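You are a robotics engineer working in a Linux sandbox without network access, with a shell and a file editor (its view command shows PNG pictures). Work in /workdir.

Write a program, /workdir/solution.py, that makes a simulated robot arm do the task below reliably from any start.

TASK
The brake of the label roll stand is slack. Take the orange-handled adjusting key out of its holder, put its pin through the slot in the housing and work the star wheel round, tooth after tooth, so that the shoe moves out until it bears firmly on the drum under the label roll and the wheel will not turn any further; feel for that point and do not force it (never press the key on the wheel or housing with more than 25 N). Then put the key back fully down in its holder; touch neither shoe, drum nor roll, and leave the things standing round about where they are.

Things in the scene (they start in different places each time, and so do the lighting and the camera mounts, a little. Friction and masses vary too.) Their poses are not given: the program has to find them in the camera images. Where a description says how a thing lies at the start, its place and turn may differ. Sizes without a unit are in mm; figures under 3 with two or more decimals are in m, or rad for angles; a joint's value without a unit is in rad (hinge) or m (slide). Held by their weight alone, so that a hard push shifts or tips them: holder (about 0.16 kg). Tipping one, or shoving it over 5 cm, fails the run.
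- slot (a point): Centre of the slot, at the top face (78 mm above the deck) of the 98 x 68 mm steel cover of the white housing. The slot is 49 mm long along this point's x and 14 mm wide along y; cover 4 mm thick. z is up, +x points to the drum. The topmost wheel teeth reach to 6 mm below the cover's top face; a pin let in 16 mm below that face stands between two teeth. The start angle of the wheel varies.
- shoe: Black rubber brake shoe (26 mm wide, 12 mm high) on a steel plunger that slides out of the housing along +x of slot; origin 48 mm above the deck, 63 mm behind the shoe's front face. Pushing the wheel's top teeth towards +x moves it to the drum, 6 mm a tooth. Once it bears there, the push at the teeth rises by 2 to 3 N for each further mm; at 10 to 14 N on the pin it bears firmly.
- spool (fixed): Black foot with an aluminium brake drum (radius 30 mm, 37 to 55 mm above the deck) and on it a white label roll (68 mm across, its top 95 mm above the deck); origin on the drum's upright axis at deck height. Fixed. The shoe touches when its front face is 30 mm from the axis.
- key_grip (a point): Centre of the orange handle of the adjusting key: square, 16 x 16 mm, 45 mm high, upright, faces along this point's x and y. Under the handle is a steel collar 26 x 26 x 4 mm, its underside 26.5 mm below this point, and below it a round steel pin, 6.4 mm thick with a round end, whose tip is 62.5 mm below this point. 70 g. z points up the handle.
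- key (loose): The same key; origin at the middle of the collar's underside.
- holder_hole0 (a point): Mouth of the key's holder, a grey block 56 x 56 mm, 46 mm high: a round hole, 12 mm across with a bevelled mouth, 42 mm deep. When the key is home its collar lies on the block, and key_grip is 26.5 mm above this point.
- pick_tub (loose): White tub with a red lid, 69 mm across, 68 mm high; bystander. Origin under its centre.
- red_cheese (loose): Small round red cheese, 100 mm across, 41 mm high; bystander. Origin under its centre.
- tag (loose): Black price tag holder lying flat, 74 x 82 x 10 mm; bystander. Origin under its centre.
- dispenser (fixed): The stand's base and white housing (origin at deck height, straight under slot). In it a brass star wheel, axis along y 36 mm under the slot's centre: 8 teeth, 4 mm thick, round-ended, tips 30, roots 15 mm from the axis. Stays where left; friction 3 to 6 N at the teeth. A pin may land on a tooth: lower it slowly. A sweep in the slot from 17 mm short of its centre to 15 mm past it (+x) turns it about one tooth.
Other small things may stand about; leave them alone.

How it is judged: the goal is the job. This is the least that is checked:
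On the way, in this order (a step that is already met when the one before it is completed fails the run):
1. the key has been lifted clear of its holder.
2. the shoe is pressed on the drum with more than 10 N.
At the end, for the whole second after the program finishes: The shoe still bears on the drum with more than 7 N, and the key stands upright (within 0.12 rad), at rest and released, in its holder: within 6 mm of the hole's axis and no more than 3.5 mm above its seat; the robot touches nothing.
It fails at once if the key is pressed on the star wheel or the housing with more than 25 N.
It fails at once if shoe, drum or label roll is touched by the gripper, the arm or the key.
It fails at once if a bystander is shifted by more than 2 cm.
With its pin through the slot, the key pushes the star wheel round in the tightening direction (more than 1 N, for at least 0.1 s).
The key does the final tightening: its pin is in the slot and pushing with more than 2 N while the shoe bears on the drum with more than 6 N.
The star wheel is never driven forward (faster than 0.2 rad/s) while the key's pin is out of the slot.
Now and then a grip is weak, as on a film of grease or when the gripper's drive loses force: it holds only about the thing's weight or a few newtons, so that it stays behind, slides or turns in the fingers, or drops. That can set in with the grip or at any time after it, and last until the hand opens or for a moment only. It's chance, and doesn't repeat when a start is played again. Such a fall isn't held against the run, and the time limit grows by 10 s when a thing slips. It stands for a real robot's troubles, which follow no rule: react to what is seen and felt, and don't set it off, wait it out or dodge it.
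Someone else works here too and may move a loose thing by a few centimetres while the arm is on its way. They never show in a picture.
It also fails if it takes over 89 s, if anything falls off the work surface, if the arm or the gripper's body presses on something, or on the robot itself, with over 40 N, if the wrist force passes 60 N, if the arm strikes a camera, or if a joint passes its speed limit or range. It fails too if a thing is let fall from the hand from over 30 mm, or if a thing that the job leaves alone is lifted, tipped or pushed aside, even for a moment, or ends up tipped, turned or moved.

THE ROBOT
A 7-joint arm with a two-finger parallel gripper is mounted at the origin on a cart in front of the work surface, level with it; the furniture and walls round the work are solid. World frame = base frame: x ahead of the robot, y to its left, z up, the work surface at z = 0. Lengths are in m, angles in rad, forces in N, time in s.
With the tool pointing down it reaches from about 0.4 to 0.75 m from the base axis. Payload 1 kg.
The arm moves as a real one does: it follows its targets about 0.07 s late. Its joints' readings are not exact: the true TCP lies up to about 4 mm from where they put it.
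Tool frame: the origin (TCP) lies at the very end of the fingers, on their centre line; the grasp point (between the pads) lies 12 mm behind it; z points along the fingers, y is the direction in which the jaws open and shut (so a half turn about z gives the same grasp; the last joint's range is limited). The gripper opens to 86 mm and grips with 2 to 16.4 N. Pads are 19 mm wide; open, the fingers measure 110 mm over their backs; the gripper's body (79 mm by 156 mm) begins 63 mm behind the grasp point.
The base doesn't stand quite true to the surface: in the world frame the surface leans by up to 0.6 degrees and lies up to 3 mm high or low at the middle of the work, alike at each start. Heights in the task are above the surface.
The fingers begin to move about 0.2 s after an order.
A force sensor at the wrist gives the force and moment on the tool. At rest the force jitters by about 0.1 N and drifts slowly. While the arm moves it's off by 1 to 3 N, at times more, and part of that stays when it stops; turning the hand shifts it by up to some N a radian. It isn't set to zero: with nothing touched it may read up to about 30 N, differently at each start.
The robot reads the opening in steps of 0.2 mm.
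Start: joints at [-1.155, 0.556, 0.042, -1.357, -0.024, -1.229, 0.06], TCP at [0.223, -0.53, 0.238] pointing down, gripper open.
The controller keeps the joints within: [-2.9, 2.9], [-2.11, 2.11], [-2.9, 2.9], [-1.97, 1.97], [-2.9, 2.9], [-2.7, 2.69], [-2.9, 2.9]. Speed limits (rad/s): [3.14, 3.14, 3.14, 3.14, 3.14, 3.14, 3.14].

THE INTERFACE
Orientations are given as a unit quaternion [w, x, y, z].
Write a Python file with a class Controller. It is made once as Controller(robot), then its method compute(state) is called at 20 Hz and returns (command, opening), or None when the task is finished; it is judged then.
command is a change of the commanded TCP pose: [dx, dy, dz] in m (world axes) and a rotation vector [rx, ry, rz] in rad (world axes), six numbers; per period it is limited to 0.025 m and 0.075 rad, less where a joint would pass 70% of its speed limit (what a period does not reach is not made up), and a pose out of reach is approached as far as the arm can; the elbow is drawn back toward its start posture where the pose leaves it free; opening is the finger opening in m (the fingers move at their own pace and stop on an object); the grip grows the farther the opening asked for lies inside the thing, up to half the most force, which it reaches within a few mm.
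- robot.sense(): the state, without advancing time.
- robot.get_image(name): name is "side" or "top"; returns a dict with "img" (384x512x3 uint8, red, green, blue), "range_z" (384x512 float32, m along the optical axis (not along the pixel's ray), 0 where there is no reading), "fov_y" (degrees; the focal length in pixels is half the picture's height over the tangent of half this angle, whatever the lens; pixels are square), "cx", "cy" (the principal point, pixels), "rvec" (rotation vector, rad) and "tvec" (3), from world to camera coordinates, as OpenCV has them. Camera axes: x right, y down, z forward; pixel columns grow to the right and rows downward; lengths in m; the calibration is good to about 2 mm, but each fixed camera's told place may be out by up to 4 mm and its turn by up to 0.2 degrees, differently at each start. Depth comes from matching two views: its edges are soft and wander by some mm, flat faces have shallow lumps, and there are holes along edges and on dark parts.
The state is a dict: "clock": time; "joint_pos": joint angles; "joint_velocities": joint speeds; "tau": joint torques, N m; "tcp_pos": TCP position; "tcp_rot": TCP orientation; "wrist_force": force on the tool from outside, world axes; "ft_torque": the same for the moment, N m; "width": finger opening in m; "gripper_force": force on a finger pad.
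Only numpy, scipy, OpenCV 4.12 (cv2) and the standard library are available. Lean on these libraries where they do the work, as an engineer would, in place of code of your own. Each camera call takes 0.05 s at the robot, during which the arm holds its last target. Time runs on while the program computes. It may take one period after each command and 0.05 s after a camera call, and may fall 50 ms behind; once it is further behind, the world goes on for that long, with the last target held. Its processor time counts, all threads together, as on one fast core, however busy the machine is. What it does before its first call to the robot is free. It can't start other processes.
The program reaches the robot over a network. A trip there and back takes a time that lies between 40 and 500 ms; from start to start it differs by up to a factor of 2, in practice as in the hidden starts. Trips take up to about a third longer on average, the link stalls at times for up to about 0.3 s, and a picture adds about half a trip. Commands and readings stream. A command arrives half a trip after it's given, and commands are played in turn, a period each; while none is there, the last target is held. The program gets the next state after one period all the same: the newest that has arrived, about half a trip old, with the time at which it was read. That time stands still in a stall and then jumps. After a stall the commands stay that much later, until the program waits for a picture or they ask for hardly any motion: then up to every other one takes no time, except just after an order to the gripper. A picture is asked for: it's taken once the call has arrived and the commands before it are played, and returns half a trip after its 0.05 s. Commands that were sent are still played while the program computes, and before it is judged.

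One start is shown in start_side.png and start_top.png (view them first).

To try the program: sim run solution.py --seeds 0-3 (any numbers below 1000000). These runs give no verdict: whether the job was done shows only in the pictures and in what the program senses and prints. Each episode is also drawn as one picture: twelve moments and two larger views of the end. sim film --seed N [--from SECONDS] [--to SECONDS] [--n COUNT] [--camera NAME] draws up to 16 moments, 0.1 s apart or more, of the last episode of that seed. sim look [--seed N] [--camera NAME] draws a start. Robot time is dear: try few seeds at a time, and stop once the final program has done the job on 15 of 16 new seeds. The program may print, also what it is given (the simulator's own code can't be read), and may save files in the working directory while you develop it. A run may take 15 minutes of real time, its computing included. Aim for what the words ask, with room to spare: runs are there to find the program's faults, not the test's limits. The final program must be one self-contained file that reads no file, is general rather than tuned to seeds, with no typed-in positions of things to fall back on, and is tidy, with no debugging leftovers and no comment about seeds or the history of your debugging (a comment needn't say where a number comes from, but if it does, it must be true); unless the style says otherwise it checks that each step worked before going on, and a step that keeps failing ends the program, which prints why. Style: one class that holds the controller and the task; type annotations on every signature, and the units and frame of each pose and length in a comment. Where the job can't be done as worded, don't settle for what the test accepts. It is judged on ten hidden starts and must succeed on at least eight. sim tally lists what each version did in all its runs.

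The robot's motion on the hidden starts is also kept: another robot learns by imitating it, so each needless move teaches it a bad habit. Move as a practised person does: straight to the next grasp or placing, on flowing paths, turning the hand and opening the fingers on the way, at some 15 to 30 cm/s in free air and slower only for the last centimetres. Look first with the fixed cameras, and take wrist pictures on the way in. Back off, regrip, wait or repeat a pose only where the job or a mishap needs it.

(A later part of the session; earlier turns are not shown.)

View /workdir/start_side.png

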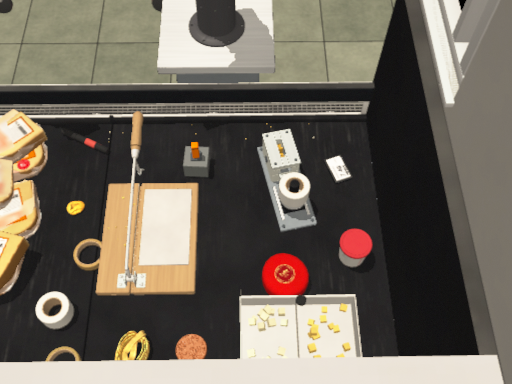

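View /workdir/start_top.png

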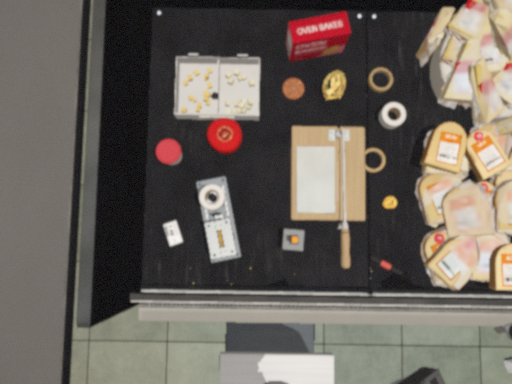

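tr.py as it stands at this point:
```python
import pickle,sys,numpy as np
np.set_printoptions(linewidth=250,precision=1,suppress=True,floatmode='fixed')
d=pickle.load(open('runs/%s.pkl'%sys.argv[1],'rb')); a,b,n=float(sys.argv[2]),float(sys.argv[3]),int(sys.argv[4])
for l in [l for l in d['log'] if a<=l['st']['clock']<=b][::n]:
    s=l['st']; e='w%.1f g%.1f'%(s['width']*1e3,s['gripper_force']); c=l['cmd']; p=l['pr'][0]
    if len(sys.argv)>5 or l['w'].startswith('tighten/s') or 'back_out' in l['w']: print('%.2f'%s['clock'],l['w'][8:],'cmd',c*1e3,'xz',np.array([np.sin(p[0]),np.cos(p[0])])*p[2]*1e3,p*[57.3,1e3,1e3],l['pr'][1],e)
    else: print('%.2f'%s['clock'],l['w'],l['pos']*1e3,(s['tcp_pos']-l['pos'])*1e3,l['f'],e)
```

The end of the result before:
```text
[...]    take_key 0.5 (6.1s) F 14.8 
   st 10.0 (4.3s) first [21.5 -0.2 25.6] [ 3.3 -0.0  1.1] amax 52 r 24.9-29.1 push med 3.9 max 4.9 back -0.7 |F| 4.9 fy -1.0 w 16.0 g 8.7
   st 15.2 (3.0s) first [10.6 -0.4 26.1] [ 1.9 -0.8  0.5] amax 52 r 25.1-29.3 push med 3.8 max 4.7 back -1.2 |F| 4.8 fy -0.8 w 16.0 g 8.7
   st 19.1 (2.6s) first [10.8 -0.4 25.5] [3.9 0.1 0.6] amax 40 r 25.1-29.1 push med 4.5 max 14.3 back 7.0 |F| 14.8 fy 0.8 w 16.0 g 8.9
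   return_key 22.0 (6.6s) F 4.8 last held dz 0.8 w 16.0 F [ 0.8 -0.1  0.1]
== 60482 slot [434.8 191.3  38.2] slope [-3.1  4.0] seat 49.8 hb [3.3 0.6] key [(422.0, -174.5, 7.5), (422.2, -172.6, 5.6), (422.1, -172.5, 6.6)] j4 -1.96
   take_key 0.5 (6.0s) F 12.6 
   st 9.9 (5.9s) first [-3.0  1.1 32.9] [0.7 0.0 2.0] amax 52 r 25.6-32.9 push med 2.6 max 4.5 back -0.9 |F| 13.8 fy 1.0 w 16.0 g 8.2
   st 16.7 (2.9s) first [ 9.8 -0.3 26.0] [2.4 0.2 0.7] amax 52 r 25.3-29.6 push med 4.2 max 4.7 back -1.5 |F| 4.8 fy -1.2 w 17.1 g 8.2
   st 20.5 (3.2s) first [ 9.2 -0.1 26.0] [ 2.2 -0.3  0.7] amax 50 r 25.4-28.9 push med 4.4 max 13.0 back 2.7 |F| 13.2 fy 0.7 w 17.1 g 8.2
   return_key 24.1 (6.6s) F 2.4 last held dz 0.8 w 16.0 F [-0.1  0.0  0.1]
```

```bash
cd /workdir && python tr.py 28143 12.5 20 2; echo; python tr.py 44230 17.5 23.5 2
```

```text
12.50 stroke cmd [ 0.1 -0.0 28.6] xz [-2.6 31.0] [-4.8  0.1 31.1] [-0.1 -0.0  0.1] w16.2 g9.0
12.62 stroke cmd [ 1.7 -0.0 27.8] xz [-2.6 30.7] [-4.9  0.0 30.8] [-0.1 -0.8  0.4] w16.2 g9.0
12.72 stroke cmd [ 3.2 -0.0 26.9] xz [-2.7 30.0] [-5.1  0.1 30.1] [-0.0  0.1 -0.4] w16.2 g9.0
12.80 stroke cmd [ 4.8  0.0 26.7] xz [-2.1 30.2] [-4.0 -0.0 30.2] [ 0.8  0.1 -0.0] w16.2 g9.0
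12.92 stroke cmd [ 6.3  0.0 26.1] xz [ 0.6 29.4] [ 1.2 -0.0 29.4] [ 0.1  0.2 -0.0] w16.2 g9.0
13.00 stroke cmd [ 7.8 -0.0 25.5] xz [ 2.0 28.5] [ 4.0  0.1 28.6] [ 0.2  0.2 -0.3] w16.2 g9.0
13.10 stroke cmd [ 9.3  0.0 24.9] xz [ 3.4 27.6] [ 7.0 -0.0 27.8] [ 0.1 -0.2 -0.4] w16.2 g9.0
13.21 stroke cmd [10.8 -0.0 24.3] xz [ 4.6 27.0] [ 9.7  0.0 27.4] [-0.4  0.0 -0.5] w16.2 g9.0
13.32 stroke cmd [12.2 -0.0 23.5] xz [ 6.6 26.9] [13.8 -0.0 27.7] [-0.1 -0.4 -0.5] w16.2 g9.0
13.42 stroke cmd [13.6 -0.0 22.8] xz [ 7.7 26.0] [16.5  0.1 27.1] [ 0.2  0.1 -0.6] w16.2 g9.0
13.52 stroke cmd [14.9 -0.0 21.9] xz [ 8.0 25.2] [17.7 -0.1 26.4] [1.5 0.3 0.0] w16.2 g9.3
13.61 stroke cmd [16.8  0.0 21.8] xz [ 8.0 24.3] [18.3 -0.3 25.6] [3.8 0.2 1.1] w16.2 g9.6
13.72 stroke cmd [18.3  0.0 21.2] xz [ 9.7 23.4] [22.6 -0.3 25.3] [ 3.7 -0.4  0.1] w16.2 g9.5
13.81 stroke cmd [19.6 -0.0 20.2] xz [11.2 22.6] [26.3 -0.3 25.2] [ 3.9 -0.3 -0.1] w16.2 g9.5
13.90 stroke cmd [20.6 -0.0 19.1] xz [12.7 21.9] [30.2 -0.2 25.3] [ 4.1 -0.3 -0.4] w16.2 g9.6
14.01 stroke cmd [20.9  0.0 18.4] xz [16.1 22.0] [36.2 -0.1 27.2] [ 3.5  0.1 -1.0] w16.2 g9.5
14.11 stroke cmd [21.1 -0.0 17.9] xz [21.0 23.0] [42.3 -0.0 31.1] [ 1.3  0.3 -0.3] w16.2 g9.0
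14.22 stroke cmd [21.4  0.0 17.6] xz [23.5 22.3] [46.4  0.5 32.4] [0.7 0.4 1.4] w16.2 g9.1
14.29 stroke cmd [21.6  0.0 17.3] xz [24.0 21.7] [47.9  0.4 32.4] [2.4 0.3 2.5] w16.2 g9.3
14.42 stroke cmd [21.9 -0.0 17.0] xz [24.3 21.1] [49.0  0.1 32.2] [4.1 1.0 3.7] w16.2 g9.6
14.51 stroke cmd [22.1  0.0 16.7] xz [24.4 20.9] [49.4  0.1 32.1] [4.6 0.9 4.0] w16.2 g9.7
14.59 stroke cmd [22.4 -0.0 16.4] xz [24.5 20.7] [49.8 -0.0 32.1] [5.4 0.9 4.2] w16.2 g9.8
14.59 stroke cmd [22.5 -0.0 16.2] xz [24.5 20.7] [49.8 -0.0 32.1] [5.4 0.9 4.2] w16.2 g9.8
14.59 stroke cmd [22.5 -0.0 16.2] xz [24.5 20.7] [49.8 -0.0 32.1] [5.4 0.9 4.2] w16.2 g9.8
14.90 back_out cmd [23.5 -0.1 18.5] xz [24.8 19.9] [51.2 -0.3 31.8] [6.9 1.0 4.0] w16.2 g10.0
14.97 back_out cmd [23.4 -0.2 23.9] xz [24.8 19.8] [51.3 -0.3 31.7] [6.3 0.8 4.0] w16.2 g10.0
15.12 back_out cmd [21.6 -0.2 29.1] xz [24.9 19.5] [51.9 -0.4 31.6] [6.8 0.7 3.8] w16.2 g10.2
15.22 back_out cmd [18.9 -0.2 33.8] xz [25.3 19.2] [52.8 -0.4 31.8] [6.8 0.5 3.9] w16.0 g10.4
15.31 back_out cmd [14.9 -0.2 37.5] xz [25.4 19.1] [53.0 -0.4 31.8] [6.3 0.3 3.5] w16.0 g10.3
15.42 back_out cmd [ 9.9 -0.2 39.6] xz [25.3 19.2] [52.8 -0.4 31.8] [1.7 0.2 2.0] w16.0 g9.6
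15.50 back_out cmd [ 4.4 -0.1 40.3] xz [24.9 19.8] [51.6 -0.1 31.8] [-1.6 -0.6  1.8] w16.0 g8.9
15.60 back_out cmd [-1.0 -0.0 40.0] xz [21.9 23.9] [42.5  0.3 32.5] [-1.4  0.2  0.6] w16.0 g9.0
15.71 back_out cmd [-3.1  0.0 38.1] xz [21.0 31.7] [33.5 -0.4 38.0] [-1.1  0.4  0.5] w16.0 g9.0
15.82 stroke cmd [-3.0 -0.0 37.1] xz [17.3 38.1] [24.4 -0.4 41.9] [-0.3  0.0  0.1] w16.0 g9.0
15.92 stroke cmd [-2.9  0.0 35.9] xz [10.3 40.0] [14.5  0.0 41.3] [ 0.1  0.3 -0.2] w16.0 g9.0
16.00 stroke cmd [-2.9  0.0 35.9] xz [ 5.6 40.8] [ 7.8 -0.0 41.2] [-0.1 -0.1  0.1] w16.0 g9.0
16.12 stroke cmd [-2.9  0.0 35.6] xz [-0.6 40.8] [-0.8  0.1 40.8] [0.3 0.2 0.7] w16.0 g9.0
16.23 stroke cmd [-2.8 -0.0 34.4] xz [-3.4 39.1] [-5.0  0.0 39.2] [ 0.3 -0.1 -0.2] w16.0 g9.0
16.32 stroke cmd [-2.7 -0.0 33.7] xz [-2.5 39.4] [-3.6  0.1 39.5] [ 0.1 -0.3 -0.2] w16.0 g9.0
16.39 stroke cmd [-2.7 -0.0 33.7] xz [-1.3 39.6] [-1.8  0.4 39.6] [-0.4 -0.1  0.1] w16.0 g9.0
16.51 stroke cmd [-2.7 -0.0 33.7] xz [-1.4 39.7] [-2.1 -0.2 39.8] [-0.2  0.2  0.2] w16.0 g9.0
16.62 stroke cmd [-2.6 -0.0 33.0] xz [-1.8 37.9] [-2.8 -0.3 38.0] [ 0.3 -0.3 -0.4] w16.0 g9.0
16.72 stroke cmd [-2.6 -0.0 32.0] xz [-1.4 35.7] [-2.3  0.0 35.8] [-0.3 -0.2  0.3] w16.0 g9.0
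16.80 stroke cmd [-2.5  0.0 30.8] xz [-2.2 34.6] [-3.6  0.0 34.7] [0.5 0.1 0.0] w16.0 g9.0
16.92 stroke cmd [-2.4  0.0 30.1] xz [-1.7 34.4] [-2.8 -0.1 34.5] [0.0 0.1 0.5] w16.0 g9.0
17.01 stroke cmd [-1.5 -0.0 29.0] xz [-2.5 32.6] [-4.4  0.1 32.7] [ 0.6 -0.3 -0.4] w16.0 g9.0
17.05 stroke cmd [ 0.1  0.0 27.8] xz [-2.7 32.0] [-4.8  0.1 32.1] [ 0.3  0.0 -0.2] w16.0 g9.0
17.21 stroke cmd [ 0.9  0.0 27.8] xz [-2.8 30.8] [-5.2 -0.2 31.0] [1.7 0.6 2.7] w16.0 g9.1
17.30 stroke cmd [ 2.5 -0.0 27.4] xz [-3.4 29.9] [-6.6 -0.4 30.1] [2.3 0.7 2.2] w16.0 g9.2
17.42 stroke cmd [ 4.0 -0.0 26.6] xz [-4.0 28.4] [-8.1 -0.2 28.7] [2.3 0.6 1.6] w16.0 g9.2
17.52 stroke cmd [ 5.6 -0.0 26.1] xz [-4.3 25.4] [-9.7 -0.1 25.7] [ 1.6  0.3 -0.0] w16.0 g9.2
17.58 stroke cmd [ 7.4  0.0 26.9] xz [-4.1 24.9] [-9.3 -0.2 25.3] [4.0 0.5 0.6] w16.0 g8.8
17.71 stroke cmd [ 9.0  0.0 26.9] xz [-0.6 25.0] [-1.3 -0.3 25.0] [ 3.8  0.7 -0.8] w16.0 g8.7
17.81 stroke cmd [10.5 -0.0 26.2] xz [ 2.6 25.4] [ 5.7 -0.8 25.6] [ 4.1  0.4 -0.5] w16.0 g8.7
17.92 stroke cmd [11.8  0.0 25.3] xz [ 5.7 26.4] [12.2 -1.0 27.0] [ 3.9 -0.1 -0.4] w16.0 g8.7
18.00 stroke cmd [13.1  0.0 24.3] xz [ 8.8 28.0] [17.4 -1.2 29.4] [ 4.2  0.4 -0.0] w16.0 g8.8
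18.12 stroke cmd [14.5 -0.0 23.5] xz [15.6 30.0] [27.6 -1.4 33.8] [-1.1  0.1  0.7] w16.0 g8.8
18.21 stroke cmd [15.8 -0.0 22.6] xz [15.7 28.6] [28.8 -1.2 32.7] [-0.1  0.3  1.9] w16.0 g8.9
18.30 stroke cmd [17.2  0.0 21.7] xz [16.7 27.5] [31.3 -0.5 32.2] [-0.2  0.0  2.5] w16.0 g8.8
18.42 stroke cmd [18.5  0.0 20.8] xz [17.5 25.8] [34.2  0.2 31.2] [-1.2  0.3  2.5] w16.0 g8.8
18.51 stroke cmd [19.8  0.0 19.8] xz [17.8 24.4] [36.1  0.5 30.2] [-1.2  0.5  2.4] w16.0 g8.8
18.62 stroke cmd [20.7 -0.0 19.0] xz [18.1 23.0] [38.3  0.7 29.3] [-1.1  0.5  2.1] w16.0 g8.8
18.72 stroke cmd [21.1 -0.0 18.4] xz [18.5 21.6] [40.5  0.8 28.4] [-1.2 -0.0  2.0] w16.0 g8.9
18.82 stroke cmd [21.3  0.0 18.0] xz [18.8 20.2] [43.0  1.0 27.6] [-0.5  0.2  1.5] w16.0 g8.9
18.91 stroke cmd [21.0 -0.0 17.2] xz [19.2 18.9] [45.4  1.1 27.0] [-0.5  0.2  0.6] w16.0 g8.9
19.01 stroke cmd [21.0 -0.0 16.7] xz [19.4 18.1] [47.0  1.2 26.5] [0.2 0.6 0.3] w16.0 g8.9
19.12 stroke cmd [21.1  0.0 16.3] xz [19.5 17.7] [47.9  1.2 26.3] [-0.1  0.2  0.6] w16.0 g8.9
19.20 stroke cmd [21.3  0.0 15.9] xz [19.7 17.4] [48.5  1.2 26.3] [ 0.1  0.5 -0.0] w16.0 g8.9
19.31 back_out cmd [21.4  0.2 16.5] xz [20.8 17.3] [50.3  0.9 27.1] [-0.1  0.6  0.3] w16.0 g8.9
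19.42 back_out cmd [20.8  0.7 21.0] xz [21.1 16.9] [51.3  0.3 27.0] [0.2 0.1 0.5] w16.0 g8.9
19.50 back_out cmd [19.8  0.9 26.1] xz [21.3 16.6] [52.0  0.1 27.0] [-0.0  0.5  0.2] w16.0 g8.9
19.61 back_out cmd [18.5  0.9 31.3] xz [21.3 16.1] [52.9 -0.0 26.7] [-0.1 -0.1  0.2] w16.0 g8.9
19.69 back_out cmd [16.0  0.8 35.8] xz [21.2 16.2] [52.5 -0.0 26.7] [0.0 0.2 0.4] w16.0 g8.9
19.81 back_out cmd [11.8  0.7 38.9] xz [19.3 18.8] [45.7  0.5 26.9] [-1.1  0.2  0.1] w16.0 g8.9
19.92 back_out cmd [ 6.7  0.4 40.2] xz [18.8 26.6] [35.1  0.6 32.6] [-0.3  0.6 -0.2] w16.0 g8.9

17.56 stroke cmd [13.0 -0.0 23.1] xz [ 6.8 25.2] [15.2 -0.0 26.1] [ 1.4 -0.2  0.5] w16.0 g8.2
17.64 stroke cmd [14.6  0.0 22.7] xz [ 6.8 24.5] [15.4 -0.0 25.4] [ 3.0 -0.2  1.4] w16.0 g8.2
17.75 stroke cmd [16.2  0.0 22.5] xz [ 7.5 23.6] [17.6 -0.0 24.8] [ 5.0 -0.1  1.7] w16.0 g8.2
17.85 stroke cmd [17.2  0.0 22.2] xz [ 9.1 23.0] [21.6  0.0 24.7] [6.8 0.0 2.0] w16.0 g8.3
17.93 stroke cmd [17.7 -0.0 22.2] xz [ 9.8 22.9] [23.1 -0.1 24.9] [7.9 0.3 3.1] w16.4 g8.5
18.05 stroke cmd [18.2 -0.0 22.2] xz [10.3 22.7] [24.4 -0.1 24.9] [ 8.2 -0.1  2.8] w17.3 g8.9
18.14 stroke cmd [18.8 -0.0 22.2] xz [10.2 22.3] [24.6 -0.2 24.6] [ 9.0 -0.0  3.3] w17.7 g9.1
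18.26 stroke cmd [19.2  0.0 22.2] xz [10.3 22.3] [24.9 -0.2 24.5] [ 9.0 -0.2  3.1] w17.8 g9.3
18.35 stroke cmd [19.7  0.0 22.1] xz [10.3 22.3] [24.7 -0.2 24.5] [ 9.1 -0.2  3.4] w18.0 g9.3
18.46 stroke cmd [20.2  0.0 22.0] xz [10.4 22.3] [25.0 -0.1 24.6] [9.7 0.1 3.5] w18.2 g9.5
18.53 stroke cmd [20.6  0.0 21.9] xz [10.6 22.4] [25.3 -0.2 24.8] [ 9.7 -0.1  3.9] w18.4 g9.5
18.54 stroke cmd [21.1 -0.0 21.8] xz [10.3 22.4] [24.6 -0.2 24.6] [ 9.8 -0.1  4.4] w18.6 g9.6
18.75 stroke cmd [21.5  0.0 21.7] xz [10.4 22.4] [24.9 -0.2 24.7] [10.4  0.3  5.0] w19.0 g9.8
18.86 back_out cmd [18.9 -0.1 22.4] xz [10.7 22.4] [25.6 -0.2 24.9] [10.4  0.4  4.8] w19.0 g9.9
18.95 back_out cmd [14.7 -0.1 25.2] xz [10.8 22.4] [25.6 -0.2 24.9] [10.8  0.3  5.4] w19.1 g10.0
19.05 back_out cmd [12.0 -0.2 29.6] xz [10.9 22.4] [25.8 -0.2 24.9] [11.2  0.4  5.6] w19.3 g10.2
19.14 back_out cmd [10.8 -0.2 34.7] xz [10.7 22.4] [25.4 -0.3 24.8] [10.7  0.4  5.7] w19.7 g10.3
19.25 back_out cmd [10.4 -0.2 39.2] xz [10.6 22.4] [25.3 -0.2 24.8] [10.7  0.3  6.3] w19.7 g10.2
19.35 return_key/glide [445.1 109.1 126.2] [  6.0   2.5 -22.6] [-3.5 -1.6  0.5] w19.0 g8.0
19.45 return_key/glide [445.1 108.9 134.7] [  5.6   3.5 -26.1] [-1.8  0.1  0.0] w17.7 g7.5
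19.52 return_key/glide [444.3 105.2 140.7] [  5.6   6.3 -27.0] [-0.4 -0.4  0.2] w16.0 g8.1
19.62 return_key/glide [442.5  95.5 144.4] [  5.0  14.8 -25.1] [-0.5 -0.3 -0.0] w16.0 g8.1
19.75 return_key/glide [439.6  80.6 146.7] [  3.5  28.3 -21.2] [-0.3 -0.1 -1.1] w16.0 g8.1
19.85 return_key/glide [435.7  60.9 147.8] [  8.4  48.1 -13.0] [-0.1  0.2 -0.6] w16.0 g8.1
19.94 return_key/glide [431.0  36.4 147.9] [13.5 70.4 -6.6] [0.5 0.2 0.2] w16.0 g8.1
20.03 return_key/glide [425.8   9.4 147.9] [18.4 91.3 -2.3] [-0.6  1.1 -0.7] w16.0 g8.1
20.14 return_key/glide [420.5 -17.5 147.9] [ 22.4 101.0   1.3] [ 0.1  0.7 -0.0] w16.0 g8.1
20.24 return_key/glide [415.3 -44.5 147.9] [ 23.6 107.1   2.3] [-0.0  0.5  1.4] w16.0 g8.1
20.34 return_key/glide [410.1 -71.5 147.9] [ 24.2 109.3   2.5] [-0.4  0.5  0.4] w16.0 g8.1
20.45 return_key/glide [404.8 -98.5 147.9] [ 23.7 106.1   2.5] [ 0.3 -0.1  0.0] w16.0 g8.1
20.56 return_key/glide [ 399.6 -125.3  147.9] [ 23.3 103.6   2.6] [-0.3  0.8 -0.7] w16.0 g8.1
20.65 return_key/glide [ 395.1 -148.9  147.9] [ 21.8 102.7   2.9] [-0.2 -0.6 -0.3] w16.0 g8.1
20.75 return_key/glide [ 391.4 -167.8  147.9] [18.0 95.4  3.4] [-1.3 -0.1 -1.1] w16.0 g8.1
20.85 return_key/glide [ 388.7 -181.9  147.9] [16.3 82.8  3.8] [ 0.1 -0.8 -0.1] w16.0 g8.1
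20.94 return_key/glide [ 386.8 -191.4  147.9] [13.4 67.6  3.8] [-1.2  0.4  0.0] w16.0 g8.1
21.03 return_key/glide [ 386.1 -195.0  147.9] [ 9.6 48.6  3.7] [-0.8 -0.6  0.5] w16.0 g8.1
21.58 return_key/let_down/glide [ 385.7 -196.8  147.2] [-0.7 -1.0  2.3] [-0.5  0.4 -0.3] w16.0 g8.1
21.83 return_key/let_down/glide [ 385.6 -196.7  142.7] [0.2 0.1 5.9] [-0.2  1.2 -0.0] w16.0 g8.1
21.93 return_key/let_down/glide [ 385.4 -196.4  133.5] [ 0.8 -0.4 15.1] [0.0 1.2 0.1] w16.0 g8.1
22.02 return_key/let_down/glide [ 385.2 -196.1  122.0] [ 1.2 -0.3 26.3] [-0.2  1.1  0.2] w16.0 g8.1
22.12 return_key/let_down/glide [ 385.0 -195.9  110.5] [ 3.1 -1.7 35.6] [-0.7  0.7  0.9] w16.0 g8.1
22.23 return_key/let_down/glide [ 384.9 -195.8  100.1] [ 3.7 -1.6 35.7] [0.1 0.5 0.3] w16.0 g8.1
22.29 return_key/let_down/glide [ 384.9 -195.8   94.2] [ 2.2 -0.8 33.9] [ 0.0  1.2 -1.3] w16.0 g8.1
22.43 return_key/let_down/feel [ 384.9 -195.8   92.9] [ 1.1 -0.3 18.9] [ 0.8  0.9 -0.7] w16.0 g8.1
22.52 return_key/let_down/feel [ 384.9 -195.8   92.9] [-0.4  0.4 10.0] [-0.4  1.0 -1.3] w16.0 g8.1
22.62 return_key/let_down/feel [ 384.9 -195.8   92.2] [ 1.2 -0.6  4.5] [ 0.7  0.1 -0.6] w16.0 g8.1
22.73 return_key/let_down/feel [ 384.9 -195.8   90.8] [-0.4  0.4  1.9] [-0.1  1.1 -0.6] w16.0 g8.1
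22.81 return_key/let_down/feel [ 384.9 -195.8   89.4] [ 0.4 -0.1  3.7] [0.6 0.8 0.6] w16.0 g8.1
22.93 return_key/let_down/feel [ 384.9 -195.8   88.0] [0.5 0.0 4.7] [0.3 0.6 0.2] w16.0 g8.1
23.02 return_key/let_down/feel [ 384.9 -195.8   86.6] [ 0.9 -0.3  5.2] [-0.5  0.8  0.1] w16.0 g8.1
23.12 return_key/let_down/feel [ 384.9 -195.8   85.2] [0.5 0.3 4.8] [ 0.5  0.9 -0.2] w16.0 g8.1
23.23 return_key/let_down/feel [ 384.9 -195.8   83.8] [0.5 0.1 4.7] [-0.1  0.6 -0.0] w16.0 g8.1
23.31 return_key/let_down/feel [ 384.9 -195.8   82.4] [0.4 0.1 4.9] [ 0.1  0.9 -0.0] w16.0 g8.1
23.42 return_key/let_down/feel [ 384.9 -195.8   81.0] [0.4 0.1 4.7] [-0.0  1.3 -0.2] w16.0 g8.1
```

```bash
cd /workdir && cat > j.py <<'E'
import pickle,sys,numpy as np
np.set_printoptions(linewidth=250,precision=1,suppress=True,floatmode='fixed')
d=pickle.load(open('runs/%s.pkl'%sys.argv[1],'rb')); a,b=float(sys.argv[2]),float(sys.argv[3])
L=[l for l in d['log'] if a<=l['st']['clock']<=b]; q0=L[0]['st']['joint_pos']; t0=L[0]['st']['tau']
print(q0*57.3)
for l in L:
    s=l['st'];p=l['pr'][0]
    print('%.2f'%s['clock'],l['cmd'][::2]*1e3,np.array([np.sin(p[0]),np.cos(p[0])])*p[2]*1e3,(s['joint_pos']-q0)*1e3,s['tau']-t0,l['pr'][1])
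E
python j.py 28143 16.6 19.0; python j.py 1753 20.3 22.7
```

```text
[ 15.7  34.6  -1.5 -97.5   3.3 -35.8  82.5]
16.62 [-2.6 33.0] [-1.8 37.9] [0.0 0.0 0.0 0.0 0.0 0.0 0.0] [0.0 0.0 0.0 0.0 0.0 0.0 0.0] [ 0.3 -0.3 -0.4]
16.63 [-2.6 32.5] [-1.9 37.4] [ 0.1  0.9  0.0 -0.1  0.2  0.3 -0.1] [-0.0 -0.4 -0.1 -0.0 -0.0 -0.0  0.1] [-0.0 -0.4 -0.2]
16.72 [-2.6 32.0] [-1.4 35.7] [ 0.4  4.3 -0.1  0.3  0.8  3.1 -0.7] [-0.0 -1.7 -0.3 -0.3  0.1 -0.1  0.0] [-0.3 -0.2  0.3]
16.77 [-2.5 31.4] [-1.8 34.9] [ 0.7  5.6 -0.5  0.2  1.3  3.3 -1.1] [-0.0 -1.8 -0.2 -0.2  0.1 -0.1  0.1] [ 0.1 -0.2 -0.5]
16.80 [-2.5 30.8] [-2.2 34.6] [ 0.9  6.0 -0.9 -0.1  1.8  3.0 -1.4] [ 0.1 -1.6 -0.2 -0.2  0.1 -0.1  0.1] [0.5 0.1 0.0]
16.85 [-2.4 30.4] [-2.0 34.6] [ 1.3  6.3 -1.5  0.2  2.1  3.3 -1.8] [-0.1 -0.4 -0.1 -0.3  0.1  0.1  0.1] [-0.1  0.2  0.3]
16.92 [-2.4 30.1] [-1.7 34.4] [ 1.6  6.8 -2.0  0.3  2.5  4.6 -2.2] [-0.2  0.6 -0.0 -0.3 -0.0 -0.0  0.0] [0.0 0.1 0.5]
16.97 [-2.4 29.6] [-1.9 33.5] [ 1.7  8.1 -2.0 -0.3  2.8  5.8 -2.5] [-0.1 -0.5 -0.2 -0.1  0.1 -0.1  0.0] [0.0 0.1 0.1]
17.01 [-1.5 29.0] [-2.5 32.6] [ 1.8  9.2 -2.1 -1.2  3.2  6.2 -2.7] [-0.0 -0.9 -0.2  0.1  0.0  0.1 -0.0] [ 0.6 -0.3 -0.4]
17.05 [-0.7 28.4] [-2.7 32.0] [ 1.9 10.1 -2.3 -1.6  3.5  7.1 -3.0] [-0.0 -0.8 -0.2  0.2  0.0 -0.0  0.1] [ 0.3  0.0 -0.2]
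17.05 [ 0.1 27.8] [-2.7 32.0] [ 1.9 10.1 -2.3 -1.6  3.5  7.1 -3.0] [-0.0 -0.8 -0.2  0.2  0.0 -0.0  0.1] [ 0.3  0.0 -0.2]
17.05 [ 0.1 27.8] [-2.7 32.0] [ 1.9 10.1 -2.3 -1.6  3.5  7.1 -3.0] [-0.0 -0.8 -0.2  0.2  0.0 -0.0  0.1] [ 0.3  0.0 -0.2]
17.21 [ 0.9 27.8] [-2.8 30.8] [ 2.2 12.4 -3.3 -1.7  4.2  8.6 -3.8] [-0.0  0.4  0.2 -0.3  0.1  0.4  0.0] [1.7 0.6 2.7]
17.27 [ 1.7 27.7] [-3.1 30.4] [ 2.2 13.0 -3.7 -2.1  4.4  8.9 -4.0] [0.1 0.1 0.4 0.3 0.1 0.6 0.0] [2.1 0.7 3.0]
17.30 [ 2.5 27.4] [-3.4 29.9] [ 2.2 13.5 -3.7 -2.7  4.5  9.3 -4.1] [ 0.1 -0.2  0.4  0.5  0.1  0.6 -0.0] [2.3 0.7 2.2]
17.34 [ 3.3 27.0] [-3.8 29.4] [ 2.1 14.0 -3.7 -3.3  4.7  9.7 -4.1] [0.1 0.8 0.6 1.3 0.0 0.6 0.1] [2.1 0.7 1.3]
17.42 [ 4.0 26.6] [-4.0 28.4] [ 2.4 15.8 -3.8 -3.1  4.6  9.6 -4.1] [0.2 1.3 1.0 4.9 0.0 0.7 0.1] [2.3 0.6 1.6]
17.46 [ 4.8 26.4] [-4.3 27.0] [ 2.3 18.2 -3.6 -3.4  4.8 10.7 -4.1] [ 0.2 -0.1  1.3  6.9 -0.1  0.6  0.1] [2.0 0.4 0.3]
17.52 [ 5.6 26.1] [-4.3 25.4] [ 2.2 21.6 -3.4 -2.5  4.9 11.2 -4.1] [ 0.6 -2.8  1.5  7.9 -0.1  0.3  0.1] [ 1.6  0.3 -0.0]
17.57 [ 6.5 26.5] [-4.1 25.0] [ 2.2 23.2 -3.6 -0.2  4.9  9.1 -4.1] [ 0.6 -2.3  1.8  8.2 -0.3 -0.1  0.2] [3.1 0.4 0.3]
17.58 [ 7.4 26.9] [-4.1 24.9] [ 2.2 23.6 -3.7  0.4  5.0  8.3 -4.1] [ 0.6 -1.8  1.9  8.4 -0.3 -0.1  0.2] [4.0 0.5 0.6]
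17.63 [ 8.2 27.1] [-2.9 25.0] [ 2.3 25.0 -3.7  3.2  5.1  7.8 -4.1] [ 0.7 -1.3  2.3  8.9 -0.4 -0.2  0.3] [ 4.5  0.9 -0.1]
17.71 [ 9.0 26.9] [-0.6 25.0] [ 2.3 27.6 -3.5  8.2  5.1  7.8 -4.1] [ 0.7 -2.3  3.0  8.9 -0.7 -0.3  0.5] [ 3.8  0.7 -0.8]
17.76 [ 9.8 26.6] [ 0.9 25.2] [ 2.2 29.3 -3.6 11.6  5.1  7.4 -3.4] [ 0.8 -2.4  3.3  8.8 -0.9 -0.1  0.4] [ 4.0  0.7 -0.1]
17.81 [10.5 26.2] [ 2.6 25.4] [ 2.2 30.7 -3.7 15.1  4.9  7.2 -2.8] [ 0.8 -2.0  3.9  8.7 -1.1 -0.2  0.4] [ 4.1  0.4 -0.5]
17.85 [11.1 25.8] [ 3.9 25.7] [ 2.2 31.8 -3.7 17.9  4.9  7.0 -2.2] [ 0.9 -2.6  4.4  8.7 -1.3 -0.2  0.4] [ 3.9  0.5 -0.5]
17.92 [11.8 25.3] [ 5.7 26.4] [ 2.2 33.1 -3.7 23.0  4.9  4.7 -1.3] [ 1.0 -2.5  5.2  8.5 -1.8 -0.3  0.4] [ 3.9 -0.1 -0.4]
17.97 [12.5 24.8] [ 7.3 27.3] [ 2.3 33.6 -3.7 26.9  4.8  3.0 -0.6] [ 0.2 -1.7  5.9  8.2 -2.2 -0.4  0.5] [ 3.9  0.2 -0.2]
18.00 [13.1 24.3] [ 8.8 28.0] [ 2.4 33.9 -3.8 29.7  4.4  2.6 -0.1] [ 0.2 -0.8  6.4  7.7 -2.1 -0.5  0.5] [ 4.2  0.4 -0.0]
18.07 [13.8 23.9] [13.5 29.8] [ 2.8 34.9 -3.4 35.7  3.0  6.8  0.6] [-0.0  0.5  7.4  6.2 -2.0 -1.2  0.4] [-0.5  0.2  1.3]
18.12 [14.5 23.5] [15.6 30.0] [ 3.1 36.9 -3.1 39.8  2.4  7.2  1.0] [-0.4 -0.7  7.7  4.9 -1.9 -1.8  0.4] [-1.1  0.1  0.7]
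18.17 [15.2 23.1] [15.0 28.9] [ 3.1 38.7 -2.7 40.4  2.2  5.4  1.3] [-0.4 -0.9  7.5  6.1 -2.0 -1.6  0.4] [0.9 0.0 1.5]
18.21 [15.8 22.6] [15.7 28.6] [ 2.9 40.1 -2.1 42.3  1.5  4.8  1.7] [-0.6 -0.5  7.6  5.2 -1.9 -1.8  0.4] [-0.1  0.3  1.9]
18.25 [16.5 22.1] [16.2 28.1] [ 2.9 41.6 -1.7 43.6  1.0  4.9  1.9] [-0.8 -0.4  7.7  5.1 -2.0 -1.9  0.4] [ 0.1 -0.1  1.9]
18.30 [17.2 21.7] [16.7 27.5] [ 3.1 43.4 -0.9 45.1  0.8  4.6  2.3] [-0.9 -0.4  7.4  4.8 -2.0 -2.1  0.4] [-0.2  0.0  2.5]
18.37 [17.8 21.3] [17.3 26.5] [ 3.1 46.0 -0.0 47.0  0.5  4.1  2.7] [-1.4 -0.6  7.3  4.7 -2.0 -2.2  0.5] [-0.5  0.5  2.1]
18.42 [18.5 20.8] [17.5 25.8] [ 3.1 47.8  0.5 48.5  0.2  3.4  3.1] [-1.8 -0.7  7.3  4.5 -2.0 -2.3  0.5] [-1.2  0.3  2.5]
18.47 [19.1 20.3] [17.7 25.0] [ 3.1 49.6  0.9 49.9 -0.1  2.5  3.4] [-2.1 -0.8  7.3  4.5 -2.0 -2.3  0.4] [-1.5  0.4  2.1]
18.51 [19.8 19.8] [17.8 24.4] [ 3.1 51.1  1.2 51.0 -0.3  1.8  3.7] [-2.3 -0.9  7.2  4.5 -2.0 -2.3  0.4] [-1.2  0.5  2.4]
18.57 [20.3 19.4] [18.0 23.7] [ 3.1 53.1  1.5 52.5 -0.6  0.8  4.1] [-2.8 -0.8  7.2  4.5 -2.0 -2.3  0.5] [-1.3  0.4  2.3]
18.62 [20.7 19.0] [18.1 23.0] [ 3.1 54.8  1.7 53.8 -0.9  0.1  4.5] [-3.3 -0.9  7.2  4.7 -2.0 -2.4  0.4] [-1.1  0.5  2.1]
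18.67 [20.9 18.7] [18.3 22.3] [ 3.1 56.6  1.9 55.2 -1.2 -0.7  4.8] [-3.6 -1.1  7.2  4.7 -2.0 -2.2  0.5] [-1.0  0.2  1.9]
18.72 [21.1 18.4] [18.5 21.6] [ 3.1 58.3  2.1 56.5 -1.5 -1.5  5.1] [-4.2 -1.2  7.3  4.9 -1.9 -2.1  0.5] [-1.2 -0.0  2.0]
18.76 [21.2 18.2] [18.6 21.0] [ 3.1 59.8  2.3 57.6 -1.6 -2.1  5.4] [-4.5 -1.4  7.3  5.0 -2.0 -2.1  0.5] [-1.0  0.2  1.6]
18.82 [21.3 18.0] [18.8 20.2] [ 3.1 61.9  2.6 59.1 -1.9 -2.7  5.8] [-5.0 -1.6  7.3  5.3 -1.9 -1.9  0.5] [-0.5  0.2  1.5]
18.86 [21.2 17.6] [19.0 19.6] [ 3.0 63.4  2.8 60.1 -2.1 -3.2  6.1] [-5.5 -1.9  7.3  5.4 -2.0 -1.9  0.4] [-0.3  0.1  0.7]
18.91 [21.0 17.2] [19.2 18.9] [ 3.0 65.0  3.0 61.3 -2.3 -3.5  6.3] [-5.8 -2.4  7.3  5.6 -2.0 -1.7  0.4] [-0.5  0.2  0.6]
18.97 [21.0 17.0] [19.3 18.3] [ 3.0 66.5  3.2 62.2 -2.5 -3.8  6.5] [-6.4 -2.7  7.4  5.7 -2.0 -1.3  0.5] [-0.1  0.4  0.6]
[  29.6   33.8   -4.6 -100.6    2.7  -33.6   93.1]
20.34 [-2.5 31.2] [-2.2 34.9] [0.0 0.0 0.0 0.0 0.0 0.0 0.0] [0.0 0.0 0.0 0.0 0.0 0.0 0.0] [ 0.1 -0.5  0.2]
20.38 [-2.5 30.7] [-2.3 34.2] [ 0.0  1.3  0.0 -0.2  0.3  0.9 -0.1] [-0.1 -0.7 -0.0 -0.1 -0.0  0.1 -0.1] [ 0.3 -0.4  0.1]
20.43 [-2.4 30.1] [-2.3 33.3] [ 0.1  2.8  0.1 -0.6  0.5  2.5 -0.3] [ 0.0 -1.5 -0.1  0.2 -0.0 -0.1  0.0] [ 0.0  0.4 -0.2]
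20.48 [-2.4 29.5] [-2.7 32.5] [ 0.1  4.0  0.1 -1.2  0.8  3.2 -0.4] [ 0.0 -1.3 -0.1  0.3 -0.0  0.1 -0.1] [ 0.4  0.2 -0.2]
20.52 [-1.5 28.9] [-2.7 32.0] [ 0.0  4.7  0.1 -1.5  0.9  3.9 -0.6] [ 0.0 -1.1 -0.1  0.4 -0.0  0.1 -0.0] [ 0.4 -0.1 -0.4]
20.52 [-0.7 28.3] [-2.7 32.0] [ 0.0  4.7  0.1 -1.5  0.9  3.9 -0.6] [ 0.0 -1.1 -0.1  0.4 -0.0  0.1 -0.0] [ 0.4 -0.1 -0.4]
20.52 [-0.7 28.3] [-2.7 32.0] [ 0.0  4.7  0.1 -1.5  0.9  3.9 -0.6] [ 0.0 -1.1 -0.1  0.4 -0.0  0.1 -0.0] [ 0.4 -0.1 -0.4]
20.52 [-0.7 28.3] [-2.7 32.0] [ 0.0  4.7  0.1 -1.5  0.9  3.9 -0.6] [ 0.0 -1.1 -0.1  0.4 -0.0  0.1 -0.0] [ 0.4 -0.1 -0.4]
20.73 [ 0.1 27.7] [-2.8 30.3] [-0.0  7.6  0.1 -2.4  1.5  7.1 -1.0] [ 0.0 -1.8 -0.0  0.4 -0.0  0.1  0.0] [-0.0  0.3 -0.5]
20.78 [ 0.9 27.3] [-2.6 30.5] [-0.0  7.4  0.0 -2.3  1.4  7.2 -1.0] [ 0.0 -1.8  0.0  0.3 -0.0  0.1 -0.0] [-0.0  0.2 -0.4]
20.82 [ 1.7 27.0] [-2.4 30.6] [ 0.0  7.4  0.1 -2.1  1.4  7.4 -1.0] [ 0.1 -1.5 -0.0  0.3 -0.0  0.1 -0.0] [-0.1  0.2 -0.0]
20.89 [ 2.5 26.7] [-2.5 30.4] [ 0.1  7.7  0.1 -2.4  1.5  8.0 -1.1] [-0.5  0.7  0.2  0.8  0.0  0.1 -0.0] [ 0.2  0.4 -0.0]
20.94 [ 3.3 26.5] [-2.1 29.9] [ 0.1  8.9 -0.0 -1.9  1.4  9.0 -1.2] [-1.6  1.0  0.8  2.8  0.0  0.0 -0.1] [-0.6  0.2  0.3]
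20.99 [ 4.1 26.3] [-2.6 28.5] [-0.0 11.4  0.1 -2.0  1.4  9.3 -1.2] [-1.9 -1.9  1.0  4.1  0.0 -0.1 -0.0] [ 0.2 -0.2  0.2]
21.04 [ 4.9 26.1] [-3.7 27.0] [-0.0 13.5  0.2 -2.8  1.6  8.7 -1.2] [-2.1 -2.1  1.2  5.2  0.0 -0.1 -0.1] [ 0.9  0.4 -0.8]
21.09 [ 5.6 26.0] [-3.4 26.7] [ 0.1 14.4  0.0 -2.2  1.4  9.0 -1.2] [-3.4 -0.7  1.8  7.1 -0.0 -0.1  0.0] [ 0.2  0.1 -0.2]
21.14 [ 6.4 25.8] [-2.6 26.4] [ 0.1 16.0  0.0 -0.1  1.4  9.0 -1.2] [-4.6 -0.4  2.6  6.5 -0.1 -0.1 -0.0] [ 0.0 -0.3 -0.2]
21.18 [ 7.2 25.5] [-1.8 26.1] [-0.0 17.5  0.1  1.7  1.5  9.0 -1.2] [-5.2 -1.4  2.9  6.6 -0.1 -0.2  0.0] [-0.1 -0.4 -0.5]
21.23 [ 7.9 25.3] [-0.2 26.1] [ 0.0 19.6  0.1  5.2  1.5  9.0 -1.2] [-6.6 -1.9  3.8  6.5 -0.3 -0.6 -0.0] [-0.1 -0.0 -0.1]
21.28 [ 8.7 25.0] [ 1.5 26.4] [ 0.1 20.9  0.1  8.5  1.4  9.2 -1.2] [-7.9 -1.3  4.6  6.3 -0.5 -1.0  0.0] [-0.3 -0.3 -0.1]
21.33 [ 9.4 24.8] [ 3.1 26.6] [-0.0 22.3  0.2 11.6  1.5  9.2 -1.2] [-7.9 -1.3  5.5  6.3 -0.6 -1.4  0.0] [-0.3  0.6  0.0]
21.38 [10.2 24.5] [ 3.8 26.6] [-0.5 23.7  0.3 14.5  1.5  7.3 -1.2] [-8.1 -1.3  6.5  6.2 -0.8 -1.3  0.1] [0.5 0.5 0.1]
21.43 [10.9 24.1] [ 3.8 26.2] [-1.3 25.0  0.1 16.2  1.6  5.0 -1.2] [-8.0 -1.1  7.6  7.0 -1.1 -1.1  0.1] [1.0 0.5 0.3]
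21.49 [11.6 23.8] [ 3.8 25.7] [-2.6 26.7  0.2 18.3  1.6  2.2 -1.2] [-7.7 -1.3  7.8  7.3 -1.3 -0.7  0.1] [ 2.2 -0.1  0.4]
21.52 [12.6 24.0] [ 3.8 25.5] [-3.3 27.3  0.6 19.2  1.6  1.0 -1.2] [-7.6 -1.2  7.9  7.6 -1.4 -0.6  0.1] [ 3.1 -0.1  0.7]
21.58 [13.6 24.1] [ 4.1 24.9] [-4.5 29.2  1.8 21.6  1.5 -1.0 -1.1] [-7.6 -1.0  8.0  8.2 -1.8 -0.3  0.2] [ 4.4 -0.4  0.9]
21.63 [14.4 23.9] [ 5.1 24.6] [-5.5 30.9  2.7 23.9  1.4 -1.3 -1.1] [-7.5 -1.3  8.0  8.2 -2.1 -0.3  0.2] [ 4.1 -0.5  0.4]
21.69 [15.2 23.6] [ 6.2 24.2] [-6.6 32.9  3.7 26.6  0.8 -1.6 -1.1] [-7.3 -1.8  8.1  8.4 -2.1 -0.2  0.2] [ 4.0 -0.0 -0.0]
21.72 [15.9 23.3] [ 6.7 24.1] [-7.0 33.7  4.1 27.7  0.4 -1.8 -1.1] [-7.2 -1.9  8.1  8.5 -2.1 -0.2  0.3] [ 4.5 -0.4 -0.0]
21.79 [16.5 22.8] [ 8.4 23.7] [-7.8 36.2  5.5 31.3 -0.3 -1.8 -1.2] [-7.4 -2.1  8.0  8.5 -2.0 -0.1  0.3] [ 4.4 -0.2 -0.1]
21.84 [17.1 22.3] [ 9.6 23.6] [-8.2 37.7  6.3 33.8 -0.8 -1.7 -1.1] [-7.6 -2.3  7.9  8.6 -2.1 -0.2  0.4] [ 4.1  0.2 -0.4]
21.88 [17.7 21.7] [10.8 23.7] [-8.6 38.9  7.0 36.3 -1.3 -2.0 -0.9] [-7.7 -2.4  7.8  8.6 -2.2 -0.3  0.4] [ 4.3 -0.1 -0.3]
21.94 [18.2 21.1] [12.7 24.1] [-9.2 40.1  7.9 40.6 -2.0 -3.3 -0.2] [-7.7 -1.9  7.7  8.2 -2.2 -0.3  0.4] [ 4.4 -0.3 -0.4]
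21.98 [18.7 20.5] [14.2 24.6] [-9.6 41.0  8.3 43.6 -2.6 -3.6  0.1] [-7.8 -1.5  7.7  7.8 -2.2 -0.4  0.4] [ 3.5 -0.2 -0.8]
22.04 [19.2 19.8] [16.2 24.9] [-10.2  42.5   8.9  47.2  -3.3  -3.2   0.5] [-7.8 -1.3  7.7  7.4 -2.1 -0.7  0.4] [ 3.3 -0.1 -0.1]
22.09 [19.7 19.1] [18.2 25.2] [-10.7  43.8   9.3  50.3  -3.9  -1.9   0.8] [-7.7 -1.0  7.7  6.7 -2.0 -1.0  0.4] [3.0 0.1 0.8]
22.12 [20.1 18.7] [19.9 25.5] [-11.1  44.7   9.5  52.4  -4.4   0.0   1.0] [-7.7 -0.6  7.7  6.1 -2.0 -1.2  0.4] [ 0.8 -0.4  0.1]
22.19 [20.4 18.4] [21.6 25.0] [-11.7  47.2  10.4  55.5  -4.8   1.2   1.3] [-7.6 -1.5  7.5  5.3 -2.0 -1.7  0.4] [ 1.2 -0.2  1.9]
22.23 [20.6 18.1] [22.1 24.7] [-12.0  48.4  10.6  56.7  -5.0   1.4   1.4] [-7.7 -0.9  7.6  5.2 -2.0 -1.8  0.4] [1.1 0.3 1.9]
22.29 [20.8 17.9] [22.8 24.1] [-12.5  50.4  11.0  58.2  -5.3   2.0   1.6] [-7.6 -0.5  7.6  4.7 -1.9 -2.0  0.4] [0.7 0.0 2.5]
22.32 [21.1 17.9] [23.2 23.6] [-12.8  51.6  11.2  58.9  -5.4   2.5   1.6] [-7.6 -0.6  7.5  4.5 -1.9 -2.2  0.4] [-0.1  0.1  3.0]
22.39 [21.5 18.0] [23.7 22.6] [-13.3  54.0  11.6  60.1  -5.6   3.4   1.8] [-7.6 -0.7  7.6  4.1 -1.9 -2.5  0.4] [-0.8  0.1  3.4]
22.44 [22.1 18.2] [23.9 21.8] [-13.6  55.7  12.0  60.8  -5.7   3.9   1.9] [-7.6 -0.9  7.4  3.8 -1.8 -2.7  0.4] [-1.2  0.4  4.0]
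22.47 [22.5 18.3] [24.0 21.4] [-13.8  56.6  12.2  61.2  -5.7   4.0   1.9] [-7.6 -1.0  7.4  3.7 -1.9 -2.7  0.4] [-1.4  0.2  3.8]
22.54 [23.1 19.2] [24.5 20.4] [-14.1  58.8  12.7  61.9  -5.8   4.2   1.9] [-7.6 -1.6  7.3  3.4 -1.9 -2.9  0.4] [-1.9  0.4  4.0]
22.58 [23.6 21.4] [24.5 20.1] [-14.3  59.4  12.8  62.3  -5.8   4.1   1.9] [-7.5 -1.2  7.4  3.2 -1.9 -3.0  0.5] [-1.6  0.3  4.6]
22.62 [23.3 24.1] [24.5 19.9] [-14.3  59.8  12.8  62.6  -5.9   3.8   1.9] [-7.6 -0.9  7.3  3.0 -1.9 -3.1  0.4] [-1.6  0.3  5.0]
22.69 [22.5 26.7] [24.5 19.7] [-14.5  60.4  13.0  63.2  -5.9   2.9   2.3] [-7.6 -0.6  7.4  2.9 -1.9 -3.2  0.4] [-1.5  0.1  5.1]
```

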